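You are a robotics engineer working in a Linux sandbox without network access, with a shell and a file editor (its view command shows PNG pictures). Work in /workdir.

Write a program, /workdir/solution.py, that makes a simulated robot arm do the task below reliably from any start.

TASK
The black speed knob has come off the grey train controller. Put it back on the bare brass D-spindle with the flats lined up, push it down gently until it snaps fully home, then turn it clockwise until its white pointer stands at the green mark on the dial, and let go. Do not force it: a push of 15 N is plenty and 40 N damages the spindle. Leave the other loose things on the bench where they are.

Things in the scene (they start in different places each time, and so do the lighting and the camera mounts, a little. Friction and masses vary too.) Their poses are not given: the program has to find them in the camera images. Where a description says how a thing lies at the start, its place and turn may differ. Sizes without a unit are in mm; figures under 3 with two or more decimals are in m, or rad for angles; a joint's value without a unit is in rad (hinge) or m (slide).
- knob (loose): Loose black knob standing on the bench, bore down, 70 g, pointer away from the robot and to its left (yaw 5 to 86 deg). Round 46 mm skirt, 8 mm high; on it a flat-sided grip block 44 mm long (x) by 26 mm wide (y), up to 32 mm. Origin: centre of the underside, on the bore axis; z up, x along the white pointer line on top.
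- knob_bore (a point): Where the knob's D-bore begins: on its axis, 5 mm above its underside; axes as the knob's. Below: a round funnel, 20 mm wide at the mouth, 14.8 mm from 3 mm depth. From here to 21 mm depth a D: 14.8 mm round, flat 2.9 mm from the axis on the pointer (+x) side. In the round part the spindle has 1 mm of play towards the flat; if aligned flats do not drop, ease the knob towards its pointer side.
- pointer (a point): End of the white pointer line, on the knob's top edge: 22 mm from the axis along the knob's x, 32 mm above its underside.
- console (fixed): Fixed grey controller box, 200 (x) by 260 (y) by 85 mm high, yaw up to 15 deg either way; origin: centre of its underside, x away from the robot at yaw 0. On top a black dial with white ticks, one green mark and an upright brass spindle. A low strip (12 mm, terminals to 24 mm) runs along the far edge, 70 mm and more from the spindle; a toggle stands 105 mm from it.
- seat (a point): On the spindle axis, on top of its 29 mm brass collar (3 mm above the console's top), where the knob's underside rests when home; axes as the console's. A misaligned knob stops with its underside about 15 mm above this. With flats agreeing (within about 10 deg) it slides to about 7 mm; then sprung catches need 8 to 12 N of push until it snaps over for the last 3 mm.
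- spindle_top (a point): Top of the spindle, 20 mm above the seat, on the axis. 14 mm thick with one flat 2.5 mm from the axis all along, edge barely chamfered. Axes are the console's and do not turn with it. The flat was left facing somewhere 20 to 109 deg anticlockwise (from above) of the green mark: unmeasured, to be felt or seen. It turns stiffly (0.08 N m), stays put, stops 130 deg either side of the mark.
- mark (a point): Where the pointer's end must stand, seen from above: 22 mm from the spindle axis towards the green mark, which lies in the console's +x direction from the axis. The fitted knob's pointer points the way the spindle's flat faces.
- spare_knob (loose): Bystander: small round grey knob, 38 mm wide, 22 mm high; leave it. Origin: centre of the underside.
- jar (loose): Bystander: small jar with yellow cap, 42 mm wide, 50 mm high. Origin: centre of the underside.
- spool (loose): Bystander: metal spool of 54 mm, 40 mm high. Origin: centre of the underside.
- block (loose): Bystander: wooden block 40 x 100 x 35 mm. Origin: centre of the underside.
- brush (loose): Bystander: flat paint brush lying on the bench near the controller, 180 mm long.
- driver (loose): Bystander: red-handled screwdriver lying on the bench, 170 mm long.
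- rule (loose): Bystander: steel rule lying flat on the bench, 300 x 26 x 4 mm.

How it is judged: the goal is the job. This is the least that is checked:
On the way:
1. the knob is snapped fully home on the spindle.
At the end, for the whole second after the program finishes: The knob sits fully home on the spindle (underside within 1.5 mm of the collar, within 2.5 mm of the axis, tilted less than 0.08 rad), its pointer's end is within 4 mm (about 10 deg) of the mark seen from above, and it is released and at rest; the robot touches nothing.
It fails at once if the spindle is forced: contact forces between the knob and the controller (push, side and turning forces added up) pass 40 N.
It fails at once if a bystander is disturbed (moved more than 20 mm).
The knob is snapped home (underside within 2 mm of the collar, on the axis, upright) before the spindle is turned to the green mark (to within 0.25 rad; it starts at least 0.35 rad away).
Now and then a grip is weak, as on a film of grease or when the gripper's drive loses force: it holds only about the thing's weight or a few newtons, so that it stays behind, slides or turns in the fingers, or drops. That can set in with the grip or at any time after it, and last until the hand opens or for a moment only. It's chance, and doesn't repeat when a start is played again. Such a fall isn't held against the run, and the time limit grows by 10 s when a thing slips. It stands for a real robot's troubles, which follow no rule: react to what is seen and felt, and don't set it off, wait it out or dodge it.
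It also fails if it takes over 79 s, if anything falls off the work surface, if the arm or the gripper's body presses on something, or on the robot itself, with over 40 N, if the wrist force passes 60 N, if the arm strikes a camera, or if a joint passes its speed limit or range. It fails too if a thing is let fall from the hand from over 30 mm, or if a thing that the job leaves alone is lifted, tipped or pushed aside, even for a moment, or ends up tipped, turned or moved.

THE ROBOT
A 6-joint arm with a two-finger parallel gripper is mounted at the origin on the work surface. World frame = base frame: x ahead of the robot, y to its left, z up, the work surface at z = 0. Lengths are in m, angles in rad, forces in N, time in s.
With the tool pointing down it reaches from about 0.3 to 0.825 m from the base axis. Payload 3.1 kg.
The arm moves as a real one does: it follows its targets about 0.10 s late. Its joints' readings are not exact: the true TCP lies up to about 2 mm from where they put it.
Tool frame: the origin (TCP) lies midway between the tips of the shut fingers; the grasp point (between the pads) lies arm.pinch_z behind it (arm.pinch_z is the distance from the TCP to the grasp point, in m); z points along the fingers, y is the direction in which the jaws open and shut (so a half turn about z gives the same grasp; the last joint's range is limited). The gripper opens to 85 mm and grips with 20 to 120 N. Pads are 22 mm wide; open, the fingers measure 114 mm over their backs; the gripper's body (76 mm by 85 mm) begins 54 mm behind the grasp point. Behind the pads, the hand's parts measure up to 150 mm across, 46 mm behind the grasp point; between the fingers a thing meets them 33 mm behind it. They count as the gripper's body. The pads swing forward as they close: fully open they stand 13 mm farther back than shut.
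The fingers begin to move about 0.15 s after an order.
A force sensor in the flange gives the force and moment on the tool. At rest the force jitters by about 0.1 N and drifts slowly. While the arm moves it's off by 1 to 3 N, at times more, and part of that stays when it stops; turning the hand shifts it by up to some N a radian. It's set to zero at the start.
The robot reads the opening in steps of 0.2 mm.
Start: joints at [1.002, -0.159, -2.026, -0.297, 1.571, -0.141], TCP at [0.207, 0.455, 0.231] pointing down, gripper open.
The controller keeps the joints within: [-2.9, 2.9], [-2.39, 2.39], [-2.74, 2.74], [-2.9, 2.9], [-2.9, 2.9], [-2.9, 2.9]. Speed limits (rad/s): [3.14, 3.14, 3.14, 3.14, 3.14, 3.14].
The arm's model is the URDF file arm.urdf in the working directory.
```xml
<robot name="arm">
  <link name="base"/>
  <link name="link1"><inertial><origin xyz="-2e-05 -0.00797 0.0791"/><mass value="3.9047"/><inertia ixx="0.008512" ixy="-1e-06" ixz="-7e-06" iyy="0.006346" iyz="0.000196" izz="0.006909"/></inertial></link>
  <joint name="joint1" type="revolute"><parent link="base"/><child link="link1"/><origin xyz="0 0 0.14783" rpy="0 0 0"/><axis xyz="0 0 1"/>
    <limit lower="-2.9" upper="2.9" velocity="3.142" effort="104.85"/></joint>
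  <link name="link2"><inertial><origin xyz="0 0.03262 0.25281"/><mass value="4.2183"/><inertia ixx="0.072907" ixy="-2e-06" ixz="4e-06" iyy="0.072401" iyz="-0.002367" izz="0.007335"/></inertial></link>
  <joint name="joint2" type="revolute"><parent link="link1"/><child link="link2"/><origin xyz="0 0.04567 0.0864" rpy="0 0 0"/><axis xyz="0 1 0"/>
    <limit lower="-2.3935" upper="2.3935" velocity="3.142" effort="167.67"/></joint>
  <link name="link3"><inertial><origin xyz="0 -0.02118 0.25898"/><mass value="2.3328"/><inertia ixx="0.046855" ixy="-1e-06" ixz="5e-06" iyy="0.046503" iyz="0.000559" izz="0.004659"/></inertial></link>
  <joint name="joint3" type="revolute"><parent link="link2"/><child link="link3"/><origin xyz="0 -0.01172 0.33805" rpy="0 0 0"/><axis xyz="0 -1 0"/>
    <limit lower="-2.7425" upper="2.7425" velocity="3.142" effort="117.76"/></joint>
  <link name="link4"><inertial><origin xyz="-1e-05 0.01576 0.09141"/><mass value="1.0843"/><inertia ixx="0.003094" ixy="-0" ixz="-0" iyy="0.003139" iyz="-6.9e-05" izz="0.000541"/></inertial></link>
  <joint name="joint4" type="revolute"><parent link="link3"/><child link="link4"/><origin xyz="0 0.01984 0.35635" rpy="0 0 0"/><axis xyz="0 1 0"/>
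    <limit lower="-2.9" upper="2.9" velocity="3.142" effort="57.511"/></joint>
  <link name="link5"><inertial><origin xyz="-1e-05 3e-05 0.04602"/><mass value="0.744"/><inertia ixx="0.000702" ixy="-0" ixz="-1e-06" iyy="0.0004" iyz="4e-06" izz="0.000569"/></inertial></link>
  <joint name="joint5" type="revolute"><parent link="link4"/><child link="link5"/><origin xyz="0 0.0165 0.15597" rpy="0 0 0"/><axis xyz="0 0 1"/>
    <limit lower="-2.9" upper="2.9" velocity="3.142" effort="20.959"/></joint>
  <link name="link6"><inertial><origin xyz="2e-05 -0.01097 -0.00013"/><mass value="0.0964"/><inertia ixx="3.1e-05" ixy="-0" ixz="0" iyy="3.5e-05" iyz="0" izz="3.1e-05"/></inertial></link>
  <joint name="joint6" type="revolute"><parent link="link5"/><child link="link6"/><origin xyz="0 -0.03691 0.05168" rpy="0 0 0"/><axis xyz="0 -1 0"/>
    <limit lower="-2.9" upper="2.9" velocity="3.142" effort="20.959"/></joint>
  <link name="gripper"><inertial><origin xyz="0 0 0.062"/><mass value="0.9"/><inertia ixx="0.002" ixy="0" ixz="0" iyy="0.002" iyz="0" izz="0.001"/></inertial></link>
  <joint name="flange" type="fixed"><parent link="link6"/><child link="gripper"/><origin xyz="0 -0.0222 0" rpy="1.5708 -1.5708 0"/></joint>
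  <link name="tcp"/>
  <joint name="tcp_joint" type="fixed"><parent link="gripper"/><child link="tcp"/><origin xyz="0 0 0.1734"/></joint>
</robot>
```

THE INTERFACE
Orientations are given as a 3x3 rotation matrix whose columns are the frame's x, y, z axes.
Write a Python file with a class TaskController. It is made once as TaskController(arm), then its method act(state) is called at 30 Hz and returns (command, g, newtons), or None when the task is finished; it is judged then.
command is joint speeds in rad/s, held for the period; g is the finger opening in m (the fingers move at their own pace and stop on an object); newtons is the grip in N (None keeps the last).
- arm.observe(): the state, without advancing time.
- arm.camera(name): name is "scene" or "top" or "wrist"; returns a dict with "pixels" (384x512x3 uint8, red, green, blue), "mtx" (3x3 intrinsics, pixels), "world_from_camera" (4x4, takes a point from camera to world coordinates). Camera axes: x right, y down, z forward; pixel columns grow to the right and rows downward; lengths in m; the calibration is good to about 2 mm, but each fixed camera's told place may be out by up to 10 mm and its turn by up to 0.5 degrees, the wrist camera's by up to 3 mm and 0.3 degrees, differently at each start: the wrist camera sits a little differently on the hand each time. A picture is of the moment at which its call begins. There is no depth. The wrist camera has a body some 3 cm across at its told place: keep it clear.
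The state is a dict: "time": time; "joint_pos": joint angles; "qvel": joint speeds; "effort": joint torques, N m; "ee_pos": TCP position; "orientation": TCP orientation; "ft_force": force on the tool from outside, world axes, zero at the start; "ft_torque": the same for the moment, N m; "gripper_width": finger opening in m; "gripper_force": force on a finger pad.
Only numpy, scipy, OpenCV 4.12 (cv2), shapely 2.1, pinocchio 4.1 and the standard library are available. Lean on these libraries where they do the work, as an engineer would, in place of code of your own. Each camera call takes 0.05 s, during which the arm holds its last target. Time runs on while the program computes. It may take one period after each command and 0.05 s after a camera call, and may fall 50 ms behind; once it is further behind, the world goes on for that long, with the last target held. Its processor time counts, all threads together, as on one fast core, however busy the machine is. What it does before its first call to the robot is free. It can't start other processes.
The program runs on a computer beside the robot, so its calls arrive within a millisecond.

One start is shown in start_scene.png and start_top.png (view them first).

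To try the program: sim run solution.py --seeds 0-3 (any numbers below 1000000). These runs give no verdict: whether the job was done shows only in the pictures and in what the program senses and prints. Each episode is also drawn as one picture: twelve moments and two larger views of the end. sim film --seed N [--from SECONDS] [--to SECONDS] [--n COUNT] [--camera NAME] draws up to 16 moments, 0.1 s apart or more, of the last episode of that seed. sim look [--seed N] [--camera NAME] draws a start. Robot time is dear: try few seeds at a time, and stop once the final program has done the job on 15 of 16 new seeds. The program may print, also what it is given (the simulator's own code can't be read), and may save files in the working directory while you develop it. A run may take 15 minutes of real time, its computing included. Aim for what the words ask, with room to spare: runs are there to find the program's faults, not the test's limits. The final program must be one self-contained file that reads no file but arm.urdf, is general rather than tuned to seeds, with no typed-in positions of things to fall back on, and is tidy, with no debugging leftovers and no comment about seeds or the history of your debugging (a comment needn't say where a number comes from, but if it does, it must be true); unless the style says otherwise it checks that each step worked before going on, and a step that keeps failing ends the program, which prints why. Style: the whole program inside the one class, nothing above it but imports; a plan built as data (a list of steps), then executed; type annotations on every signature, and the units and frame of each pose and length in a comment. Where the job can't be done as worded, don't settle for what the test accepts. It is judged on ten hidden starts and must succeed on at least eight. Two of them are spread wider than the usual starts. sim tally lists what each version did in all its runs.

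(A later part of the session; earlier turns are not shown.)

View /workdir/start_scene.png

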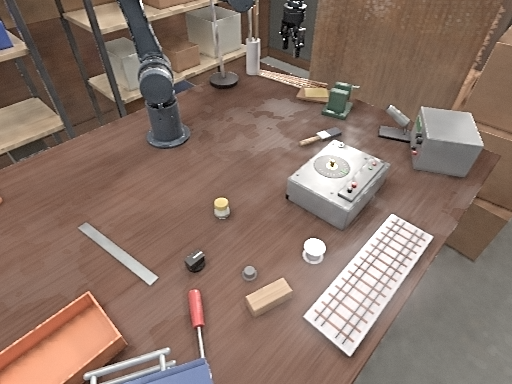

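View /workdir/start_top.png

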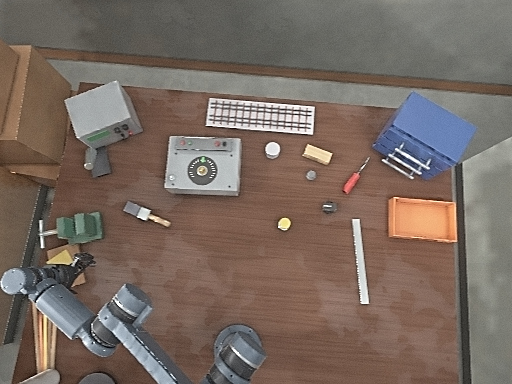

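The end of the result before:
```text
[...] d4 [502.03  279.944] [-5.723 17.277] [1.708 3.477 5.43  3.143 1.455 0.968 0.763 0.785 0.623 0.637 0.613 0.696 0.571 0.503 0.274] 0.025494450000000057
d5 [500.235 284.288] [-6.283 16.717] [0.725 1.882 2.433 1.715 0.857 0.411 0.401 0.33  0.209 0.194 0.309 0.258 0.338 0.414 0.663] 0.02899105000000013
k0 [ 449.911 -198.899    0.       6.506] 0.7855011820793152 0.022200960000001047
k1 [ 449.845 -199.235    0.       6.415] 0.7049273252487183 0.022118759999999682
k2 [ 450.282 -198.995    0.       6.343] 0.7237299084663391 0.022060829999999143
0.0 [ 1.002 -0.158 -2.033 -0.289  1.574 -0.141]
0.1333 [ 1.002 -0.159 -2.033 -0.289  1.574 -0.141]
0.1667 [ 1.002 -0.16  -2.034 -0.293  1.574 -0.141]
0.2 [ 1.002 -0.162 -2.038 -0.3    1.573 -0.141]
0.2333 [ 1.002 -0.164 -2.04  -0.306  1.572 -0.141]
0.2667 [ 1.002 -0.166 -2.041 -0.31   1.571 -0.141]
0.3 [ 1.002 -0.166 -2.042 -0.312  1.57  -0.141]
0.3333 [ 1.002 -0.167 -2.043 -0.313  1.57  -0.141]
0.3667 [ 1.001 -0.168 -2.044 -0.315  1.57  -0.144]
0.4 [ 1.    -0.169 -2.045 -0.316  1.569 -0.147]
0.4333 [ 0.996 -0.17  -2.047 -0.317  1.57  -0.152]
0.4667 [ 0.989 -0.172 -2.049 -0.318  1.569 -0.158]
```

```bash
cd /workdir; mkdir -p old; mv d/run_* old/; cat > wrap.py <<'E'

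import pickle, time
_Base = TaskController
class _Arm:
    def __init__(s, arm, o): s.a=arm; s.o=o
    def camera(s, n):
        c=s.a.camera(n); s.o.shots.append((n,s.o.cur,s.o.state,c)); return c
    def __getattr__(s,k): return getattr(s.a,k)
class TaskController(_Base):
    def __init__(s, arm):
        np.set_printoptions(precision=2,suppress=True,linewidth=200)
        s.log=[]; s.shots=[]; s.cur=''
        super().__init__(_Arm(arm,s))
        def w(st):
            def f():
                s.cur=st.name; s.marks.append(f"{st.name}@{s.state['time']:.1f}")
                yield from st.action()
            return st._replace(action=f)
        s.marks=[]; s.plan=[w(p) for p in s.plan]
    def act(s, st):
        try: r=super().act(st)
        except Exception:
            s.dump(); raise
        s.log.append((s.cur,st,s.target.copy(),s.joints.copy(),s._force(),s._height(),s.opening))
        if r is None: s.dump()
        elif np.linalg.norm(s._force())>30 and not hasattr(s,'dd'): s.dd=1; s.dump()
        return r
    def dump(s):
        name=f'd/run_{s.spindle[0]*1e3:.0f}_{s.spindle[1]*1e3:.0f}.pkl'
        print(' '.join(s.marks)); print(name,'cam',s.camera_error*1e3,'swing',s.force_swing,'mark/flat',np.degrees([s.mark_yaw,s.flat_yaw]))
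        pk={}
        for l in s.log:
            if l[0] in('mate flats','press home','regrip','turn to mark','let go'): pk[l[0]]=np.maximum(pk.get(l[0],0),[np.hypot(*l[4][:2]),abs(l[4][2])])
        print('peak side/z',pk)
        pickle.dump((s.log,s.shots,{k:v for k,v in vars(s).items() if isinstance(v,(float,np.ndarray))}),open(name,'wb'))
E
cat > go.sh <<'E'
cat solution.py wrap.py > dev.py; sim run dev.py --seeds $1
E
cat > show.py <<'E'
import pickle,sys,numpy as np
np.set_printoptions(precision=2,suppress=True,linewidth=220,formatter={'float':lambda x:f'{x:6.2f}'})
log,sh,v=pickle.load(open(sys.argv[1],'rb')); a,b=map(float,sys.argv[2:4]); k=int(sys.argv[4]) if len(sys.argv)>4 else 1
for n,st,tg,q,F,h,o in [l for l in log if a<=l[1]['time']<=b][::k]:
    R=st['orientation']; S=np.r_[v['spindle'],.099]
    print(f"{n[:6]} {st['time']:.2f} pos",(st['ee_pos']-S)*1e3,'tgt',(tg[:3]-S)*1e3,f"yaw {np.degrees(np.arctan2(R[1,0],R[0,0])):.1f} F",F,f"tz {st['ft_torque'][2]:.3f} w {st['gripper_width']*1e3:.1f} gf {st['gripper_force']:.1f}")
E
sh go.sh 1
```

```text
seed 1: ran (38.28 s)
  peaks (forces smoothed over 0.04 s; joint_speed as a share of its limit): {'wrist_N': 5.05, 'joint_speed': 0.61}
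  printed:
    settle 44 [-1.74  0.83 -1.68  0.23]
    hold [  2.1   -0.56 -11.   -20.02] [-0.13  0.1   0.    0.88]
    hold [  2.1   -0.56 -11.   -20.02] [ -0.26   0.08   0.   -13.14]
    settle 44 [-2.72 -0.92 -3.2  -0.62]
    mate height 0.023196655431635474
    19.4 s: 'mate flats' failed: blocked
    28.0 s: 'find knob' failed: no upright knob in sight
    32.5 s: 'find knob' failed: no upright knob in sight
    36.9 s: 'find knob' failed: no upright knob in sight
    Giving up: 'find knob' failed 3 times.
    find dial@0.4 survey dial@0.5 find knob@6.8 pick knob@9.5 carry knob@13.5 mate flats@15.7 find knob@19.4 find knob@28.0 find knob@32.5
    d/run_452_246.pkl cam [-1.44 -1.92  0.  ] swing [-2.19  4.34] mark/flat [12.79 60.79]
    peak side/z {'mate flats': array([5.92, 6.51])}
seed 1 drawn, picture: /workdir/pics/film_5_1.png
1 run
```

```bash
cd /workdir; python show.py d/run_452_246.pkl 15 20 3; python - <<'E'
import pickle,numpy as np
np.set_printoptions(precision=4,suppress=True,linewidth=220)
log,sh,v=pickle.load(open('d/run_452_246.pkl','rb'))
for l in log[:16]+log[16:600:25]: print(round(l[1]['time'],2),l[1]['joint_pos'],(l[1]['joint_pos']-l[3])*1e3,l[1]['effort'])
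E
```

View /workdir/pics/film_5_1.png

```text
carry  15.02 pos [ 53.09 -188.24  45.77] tgt [ 33.88 -133.01  36.58] yaw 68.4 F [ -3.03   1.93  -0.14] tz -0.010 w 24.8 gf 52.3
carry  15.12 pos [ 42.52 -144.76  43.71] tgt [ 23.49 -92.21  34.56] yaw 66.9 F [ -3.74   3.78  -1.09] tz 0.001 w 24.8 gf 52.3
carry  15.22 pos [ 32.10 -102.21  43.33] tgt [ 14.49 -56.89  32.81] yaw 65.6 F [ -3.90   3.60  -1.90] tz -0.013 w 24.8 gf 52.3
carry  15.32 pos [ 18.71 -61.44  39.63] tgt [  7.53 -29.55  31.46] yaw 64.8 F [ -3.40   5.42  -3.02] tz -0.012 w 24.8 gf 52.3
carry  15.42 pos [  9.79 -31.73  37.10] tgt [  2.92 -11.48  30.57] yaw 63.8 F [ -2.00   3.24   0.61] tz -0.008 w 24.8 gf 52.3
carry  15.52 pos [  4.52 -11.55  36.35] tgt [  0.61  -2.41  30.12] yaw 63.1 F [ -3.20   4.94  -0.54] tz 0.007 w 24.8 gf 52.3
carry  15.62 pos [  1.84  -0.60  35.85] tgt [  0.01  -0.04  30.00] yaw 62.6 F [ -3.65   4.27  -0.97] tz -0.004 w 24.8 gf 52.3
mate f 15.77 pos [  2.58   2.58  35.52] tgt [  0.00   0.00  28.99] yaw 62.2 F [ -2.80   4.08  -1.05] tz 0.003 w 24.8 gf 52.3
mate f 15.87 pos [  3.40   2.93  34.80] tgt [  0.00   0.00  24.01] yaw 62.2 F [ -3.79   3.43  -0.53] tz -0.001 w 24.8 gf 52.3
mate f 15.97 pos [  5.45   3.38  32.54] tgt [  0.00   0.00  23.00] yaw 62.2 F [ -3.40   3.87  -0.29] tz 0.008 w 24.8 gf 52.3
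mate f 16.07 pos [  6.08   3.51  31.03] tgt [  0.00   0.00  23.00] yaw 62.1 F [ -3.73   3.77  -0.41] tz 0.004 w 24.8 gf 52.3
mate f 16.17 pos [  5.58   2.72  29.76] tgt [  0.00   0.00  23.00] yaw 62.1 F [ -3.05   4.07  -0.17] tz 0.003 w 24.8 gf 52.3
mate f 16.27 pos [  3.94   1.12  26.95] tgt [  0.00   0.00  23.00] yaw 62.0 F [ -2.11   5.53   1.28] tz 0.016 w 24.8 gf 52.3
mate f 16.37 pos [ -0.90  -1.63  20.36] tgt [  0.00   0.00  23.00] yaw 61.9 F [ -2.97   3.16  -0.45] tz -0.008 w 24.8 gf 52.3
mate f 16.47 pos [  1.05  -0.88  23.17] tgt [  0.00   0.00  23.00] yaw 61.9 F [ -3.54   3.42  -2.34] tz -0.005 w 24.8 gf 52.3
mate f 16.57 pos [  4.04   0.23  27.04] tgt [  0.00   0.00  23.00] yaw 61.8 F [ -3.11   4.07   0.20] tz 0.013 w 24.8 gf 52.3
mate f 16.67 pos [  2.78  -0.12  25.21] tgt [  0.00   0.00  23.00] yaw 61.8 F [ -2.73   4.23   0.18] tz 0.014 w 24.8 gf 52.3
mate f 16.77 pos [  1.48  -0.50  23.58] tgt [  0.00   0.00  23.00] yaw 61.8 F [ -3.09   3.64  -0.64] tz 0.001 w 24.8 gf 52.3
mate f 16.87 pos [  1.26  -0.06  23.68] tgt [  0.00   0.00  23.00] yaw 61.9 F [ -2.76   3.91  -0.88] tz -0.004 w 24.8 gf 52.3
mate f 16.97 pos [  1.12   0.13  23.94] tgt [  0.00   0.00  23.00] yaw 61.9 F [ -3.09   3.68  -0.56] tz 0.005 w 24.8 gf 52.3
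mate f 17.07 pos [  1.80   0.46  24.88] tgt [  0.00   0.00  23.00] yaw 61.9 F [ -3.25   3.88  -0.80] tz -0.004 w 24.8 gf 52.3
mate f 17.17 pos [  1.82   0.53  24.95] tgt [  0.00   0.00  23.00] yaw 61.9 F [ -3.27   3.72  -0.80] tz 0.008 w 24.8 gf 52.3
mate f 17.27 pos [  1.82   0.56  24.95] tgt [  0.00   0.00  23.00] yaw 62.0 F [ -3.02   4.01  -0.89] tz 0.008 w 24.8 gf 52.3
mate f 17.37 pos [  1.82   0.58  24.98] tgt [  0.00   0.00  23.00] yaw 62.0 F [ -2.67   3.80  -1.08] tz 0.005 w 24.8 gf 52.3
mate f 17.47 pos [  1.97   0.64  25.11] tgt [  0.00   0.00  23.00] yaw 62.0 F [ -2.87   4.16  -0.84] tz 0.002 w 24.8 gf 52.3
mate f 17.57 pos [  2.38   0.81  25.79] tgt [  0.00   0.00  23.00] yaw 62.0 F [ -3.11   4.15  -0.63] tz 0.004 w 24.8 gf 52.3
mate f 17.67 pos [  2.78   0.92  26.26] tgt [  0.00   0.00  23.00] yaw 62.0 F [ -3.02   4.11  -0.41] tz -0.001 w 24.8 gf 52.3
mate f 17.77 pos [  2.46   0.78  25.90] tgt [  0.00   0.00  23.00] yaw 62.0 F [ -3.86   3.79  -0.95] tz 0.007 w 24.8 gf 52.3
mate f 17.87 pos [  3.35   1.14  27.20] tgt [  0.00   0.00  22.62] yaw 62.0 F [  0.76  -0.00   0.50] tz 0.006 w 24.8 gf 52.3
mate f 17.97 pos [  3.68   1.27  27.63] tgt [  0.00   0.00  22.03] yaw 62.0 F [  0.40  -0.03   0.22] tz 0.005 w 24.8 gf 52.3
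mate f 18.07 pos [  3.98   1.39  28.00] tgt [  0.00   0.00  21.45] yaw 62.0 F [  0.02  -0.06   0.32] tz 0.013 w 24.8 gf 52.3
mate f 18.17 pos [  4.12   1.24  27.67] tgt [  0.00   0.00  20.88] yaw 62.0 F [ -0.06  -0.50   0.58] tz 0.009 w 24.8 gf 52.3
mate f 18.27 pos [  4.02   0.84  26.35] tgt [  0.00   0.00  20.31] yaw 62.0 F [  0.46  -0.70   0.40] tz -0.003 w 24.8 gf 52.3
mate f 18.37 pos [  4.21   0.79  25.46] tgt [  0.00  -0.00  19.73] yaw 61.9 F [  0.50  -0.99   0.71] tz 0.006 w 24.8 gf 52.3
mate f 18.47 pos [  4.71   0.99  25.12] tgt [  0.00  -0.00  19.16] yaw 61.9 F [ -0.13  -0.94   0.83] tz 0.003 w 24.8 gf 52.3
mate f 18.57 pos [  5.13   1.13  24.83] tgt [  0.00  -0.00  18.61] yaw 61.9 F [ -0.39  -0.71   0.81] tz 0.002 w 24.8 gf 52.3
mate f 18.67 pos [  5.48   1.25  24.55] tgt [  0.00  -0.00  18.03] yaw 61.9 F [  0.12  -0.97   0.25] tz 0.004 w 24.8 gf 52.3
mate f 18.77 pos [  5.82   1.38  24.31] tgt [  0.00  -0.01  17.46] yaw 61.9 F [  0.33  -0.35   0.50] tz 0.001 w 24.8 gf 52.3
mate f 18.87 pos [  6.14   1.50  24.08] tgt [  0.00  -0.01  16.88] yaw 61.9 F [  0.33  -1.09   0.61] tz -0.001 w 24.8 gf 52.3
mate f 18.97 pos [  6.38   1.59  23.78] tgt [  0.00  -0.01  16.32] yaw 61.9 F [  0.43  -1.08   0.69] tz -0.002 w 24.8 gf 52.3
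mate f 19.07 pos [  6.22   1.56  23.20] tgt [  0.00  -0.02  16.23] yaw 61.9 F [ -0.47  -1.40   4.45] tz -0.009 w 24.8 gf 52.8
mate f 19.17 pos [  6.24   1.56  23.10] tgt [  0.00  -0.02  23.93] yaw 61.9 F [ -0.70  -1.49   6.16] tz -0.004 w 24.8 gf 53.0
mate f 19.27 pos [  2.97  -0.05  22.88] tgt [  0.00  -0.02  34.47] yaw 61.9 F [  0.71  -1.31  -1.20] tz -0.002 w 24.8 gf 52.3
find k 19.37 pos [  1.51  -0.54  30.23] tgt [  0.00  -0.02  36.00] yaw 61.9 F [  0.50  -1.21   0.12] tz -0.003 w 24.8 gf 52.3
find k 19.47 pos [  2.98  -0.01  36.36] tgt [  0.00  -0.02  36.00] yaw 61.9 F [  0.04  -1.14   0.45] tz -0.003 w 24.8 gf 52.3
find k 19.57 pos [  3.20   0.06  37.56] tgt [  0.00  -0.02  36.00] yaw 61.9 F [  0.12  -0.99   0.47] tz 0.005 w 30.7 gf 0.0
find k 19.67 pos [  3.95   0.34  39.09] tgt [  0.00  -0.02  36.00] yaw 61.9 F [ -0.47  -0.66   0.83] tz 0.005 w 45.0 gf 0.0
find k 19.77 pos [  4.27   0.46  39.85] tgt [  0.00  -0.02  36.00] yaw 61.9 F [ -0.23  -1.00   0.11] tz -0.005 w 46.0 gf 0.0
find k 19.87 pos [  4.46   0.54  40.31] tgt [  0.00  -0.02  36.23] yaw 61.9 F [  0.01  -0.89   0.30] tz 0.004 w 46.0 gf 0.0
find k 19.97 pos [  4.40   0.50  40.70] tgt [  0.00  -0.02  42.32] yaw 61.9 F [  0.21  -0.46   0.20] tz -0.001 w 46.0 gf 0.0
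0.0 [ 1.0021 -0.1585 -2.0329 -0.2894  1.5742 -0.141 ] [ 1002.0536  -158.4903 -2032.8987  -289.4417  1574.25    -140.9965] [  0.0183 -23.4804  18.2237  -4.4375   0.0162   0.0168]
0.03 [ 1.002  -0.1585 -2.0329 -0.2894  1.5742 -0.141 ] [ 1002.0227  -158.5285 -2032.8921  -289.4394  1574.2296  -141.008 ] [ -0.0134 -23.5068  18.1995  -4.4213  -0.0102  -0.0058]
0.07 [ 1.002  -0.1585 -2.0329 -0.2894  1.5742 -0.141 ] [ 1002.0222  -158.5437 -2032.893   -289.4343  1574.2402  -141.0073] [  0.0072 -23.5249  18.2243  -4.4224   0.0199  -0.0094]
0.1 [ 1.002  -0.1586 -2.0329 -0.2894  1.5743 -0.141 ] [ 1002.0384  -158.5526 -2032.8995  -289.4256  1574.2583  -141.0047] [  0.0036 -23.5084  18.206   -4.4326  -0.0014  -0.0121]
0.13 [ 1.002  -0.1586 -2.0329 -0.2894  1.5742 -0.141 ] [ 1002.0182  -158.5754 -2032.9022  -289.4348  1574.2444  -141.0004] [  0.0119 -23.5421  18.2058  -4.4337  -0.0029  -0.0107]
0.17 [ 1.002  -0.1586 -2.0329 -0.2894  1.5742 -0.141 ] [ 1002.03    -158.5856 -2032.8873  -289.4408  1574.2481  -141.0014] [  0.0086 -23.4784  18.219   -4.4346  -0.0018  -0.0114]
0.2 [ 1.002  -0.1586 -2.0329 -0.2894  1.5743 -0.141 ] [ 1002.0389  -158.5949 -2032.8764  -289.4491  1574.2565  -140.998 ] [ -0.0096 -23.4019  18.2252  -4.4305  -0.0091   0.0384]
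0.23 [ 1.002  -0.1586 -2.0329 -0.2894  1.5742 -0.141 ] [ 1002.0128  -158.5892 -2032.8928  -289.4387  1574.2403  -140.9934] [ -0.0018 -23.5071  18.1986  -4.4096   0.015    0.0009]
0.27 [ 1.002  -0.1586 -2.0329 -0.2894  1.5742 -0.141 ] [ 1002.0294  -158.6019 -2032.9004  -289.4194  1574.2404  -140.9999] [ -0.0029 -23.4759  18.2233  -4.4356  -0.0165   0.0127]
0.3 [ 1.002  -0.1586 -2.0329 -0.2894  1.5742 -0.141 ] [ 1002.0334  -158.6112 -2032.8866  -289.4473  1574.2416  -140.9899] [  0.003  -23.4678  18.2153  -4.424    0.0211   0.01  ]
0.33 [ 1.002  -0.1586 -2.0329 -0.2894  1.5742 -0.141 ] [ 1002.0255  -158.5977 -2032.9044  -289.4431  1574.2314  -140.993 ] [  0.0091 -23.5015  18.2138  -4.4359   0.0079   0.0092]
0.37 [ 1.002  -0.1586 -2.0329 -0.2894  1.5742 -0.141 ] [ 1002.0373  -158.6013 -2032.9085  -289.439   1574.2364  -140.9992] [  0.0127 -23.5172  18.1877  -4.4353   0.0151  -0.0018]
0.4 [ 1.002  -0.1586 -2.0329 -0.2894  1.5742 -0.141 ] [-1.6299  7.1342 14.514  21.4443  3.4452 -1.6142] [  0.003  -23.4987  18.2236  -4.43    -0.0191   0.0088]
0.43 [ 1.002  -0.1586 -2.0329 -0.2894  1.5743 -0.141 ] [-1.6484  7.1046 14.5123 21.4526  3.4585 -1.6269] [  0.6391 -24.7387  14.7727  -5.9826  -0.0967   0.0369]
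0.47 [ 1.0019 -0.1596 -2.0344 -0.2927  1.5743 -0.141 ] [-1.7553  6.143  12.9755 18.173   3.4697 -1.6266] [  2.9316 -27.1566  11.3161  -7.6003  -0.7816   0.2317]
0.5 [ 1.0019 -0.1624 -2.0379 -0.3001  1.5732 -0.141 ] [-1.7234  3.3741  9.6349 10.8504  2.3617 -1.5352] [  3.4026 -22.4631  12.4087  -7.3749  -0.7422   0.4545]
0.63 [ 1.002  -0.1659 -2.0412 -0.3127  1.57   -0.141 ] [-1.0365  0.2148  6.8163 -1.5749 -0.8053 -0.9538] [  3.8186 -23.158   11.5647  -7.2655  -0.8226   0.972 ]
1.47 [ 0.596  -0.27   -2.2964 -0.4712  1.5684 -0.5843] [111.426  -24.4528  36.3218  45.1549  -2.4015 117.0989] [-4.1547 -1.7133 12.1246 -7.7568 -1.0107 -0.968 ]
2.3 [ 0.3119 -0.1637 -2.3416 -0.6212  1.5656 -0.8862] [-1.6873 -1.1439  5.7871 -7.2151 -5.1928  0.255 ] [ 0.1682 -4.9196 13.107  -7.2909  0.7636 -0.9106]
3.18 [ 0.3063 -0.0409 -2.2405 -0.6357  1.5668 -1.5861] [ 3.1927 -0.9194 -1.2999 -7.2106 -3.9513 10.7058] [-3.9441 -8.168  24.8213 -7.279   0.82   -0.8808]
4.07 [ 0.3213 -0.0515 -2.2411 -0.6357  1.5675 -1.1509] [ -17.4785   15.2739   23.2658   -8.9238   -3.2815 -221.7581] [  4.0676 -24.6143   9.7602  -6.6117   0.7382   1.0652]
4.95 [ 0.349  -0.0731 -2.2631 -0.6357  1.5675 -0.7393] [ -5.0675  -2.6968   4.5963  -9.1985  -3.3092 -67.9623] [  4.3303 -21.4002  10.73    -1.7913   0.6032   0.991 ]
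5.78 [ 0.4072 -0.0419 -2.2351 -0.6357  1.5675  0.1068] [-0.2862 -4.517   1.6245 -7.128  -3.2795 -0.7062] [ 3.976  -7.3952 24.8071 -3.8012  0.5883  0.9096]
6.67 [ 0.4819 -0.0985 -2.2849 -0.6321  1.5731  0.5758] [ 5.2918  4.8637 12.4131 -8.9421  2.3149 -0.8254] [ -0.7525 -23.0844   9.941   -1.7445  -0.7674   0.91  ]
7.6 [ 0.4338 -0.165  -2.2848 -0.5703  1.5687  0.4877] [ 59.7587  31.5405  39.0601 -13.6845  -2.062  112.1967] [ -5.7246 -22.6494   9.8757  -1.7004  -0.8217  -1.0083]
8.43 [-0.2597 -0.2232 -2.3342 -0.5526  1.5607 -0.8139] [ 52.369  -39.4671 -20.3944   6.7187 -10.0459 126.2361] [-1.9285 -4.5482 25.4269 -7.2681 -0.3159 -0.9942]
9.27 [-0.3628 -0.0092 -2.3488 -0.7875  1.5639 -1.0358] [ -4.4914 -34.1033  25.2164  40.6227  -6.865    0.7516] [  2.1697 -10.6833  10.3041  -7.8325   0.7504  -0.9049]
10.15 [-0.2839  0.2865 -2.1776 -0.899   1.5675 -1.495 ] [ -8.4266 -28.3238 -26.2478  -3.5847  -3.2644  59.6503] [  3.6755 -15.7642  20.2056  -7.3959   0.8425  -0.9126]
10.98 [-0.2752  0.4128 -2.1518 -1.0085  1.5681 -1.5555] [ 0.2264 -0.3746  8.1455 -6.0956 -2.7462 -0.0739] [  2.6212 -14.9114   6.6908  -7.437   -0.7896  -0.8641]
11.82 [-0.2744  0.4147 -2.163  -1.0205  1.5671 -1.5542] [-0.0016 -0.1927  8.3222 -5.0065 -3.6524  0.5201] [  2.9888 -30.9746   6.388   -7.2842  -0.7123   0.5647]
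12.65 [-0.2744  0.4147 -2.1645 -1.0225  1.5671 -1.5542] [  0.9646   1.4459  -4.5885 -20.1539  -3.6666   1.1566] [  0.8703 -29.9499  21.2873  -1.4774  -0.4178  -0.4535]
13.53 [-0.2744  0.3686 -2.1501 -0.9644  1.5671 -1.5554] [ 0.9898 -0.0232  7.309  -9.1407 -3.6518  0.039 ] [ -3.9964 -32.6509  19.5942  -1.7514  -0.1225  -0.8717]
14.42 [-0.2759  0.0833 -2.0562 -0.582   1.5672 -1.5554] [ -8.1243   3.9266  10.6715  -6.5591  -3.6265 -10.3755] [  0.7873 -30.6181  23.5768  -2.0681  -0.0206  -0.4028]
15.25 [ 0.1813 -0.0154 -2.1868 -0.6198  1.5612 -0.9575] [ -83.8895  -24.0069    0.2544    5.0451   -9.6143 -112.8889] [ 3.9677 -5.3444 18.0579 -6.4348  0.9209  0.974 ]
16.13 [ 0.3634  0.0567 -2.1581 -0.6621  1.5682 -0.7204] [ 2.6342 -0.2293 11.3616 -6.5665 -2.5814 -0.1853] [ -3.9061 -10.0505   9.9975  -7.4958  -0.9169   0.9174]
16.97 [ 0.3622  0.0561 -2.1751 -0.6712  1.5664 -0.7182] [  0.2358   0.9358   0.9364 -10.8999  -4.3627   1.7899] [  3.3812 -28.271   25.3784  -1.9315   0.7414  -0.1867]
17.8 [ 0.3622  0.055  -2.1708 -0.6712  1.5672 -0.7194] [  1.4711  -1.8831  -1.4232 -15.6238  -3.5716   0.8598] [ -2.7555 -22.6284  24.2135  -1.7605   0.88    -0.8004]
18.63 [ 0.3606  0.0657 -2.1656 -0.6759  1.5678 -0.7202] [-0.0893 -1.7322  9.4989 -4.1348 -3.0266 -0.0059] [-3.9799 -9.9161 17.999  -7.4603  0.6437 -0.9311]
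19.47 [ 0.36    0.0347 -2.152  -0.6239  1.5678 -0.7202] [ -0.6768   5.2575   0.9951 -12.2098  -2.9695   0.0116] [ -3.2539 -26.0481  24.2116  -1.619    0.1251  -0.9141]
20.35 [ 0.3599  0.008  -2.1324 -0.5854  1.5678 -0.7203] [ 8.9881  8.2932 16.972  -7.1732 -2.9764  0.9355] [ -4.4218 -27.9077  17.5509  -1.7946  -0.5376  -1.0365]
```

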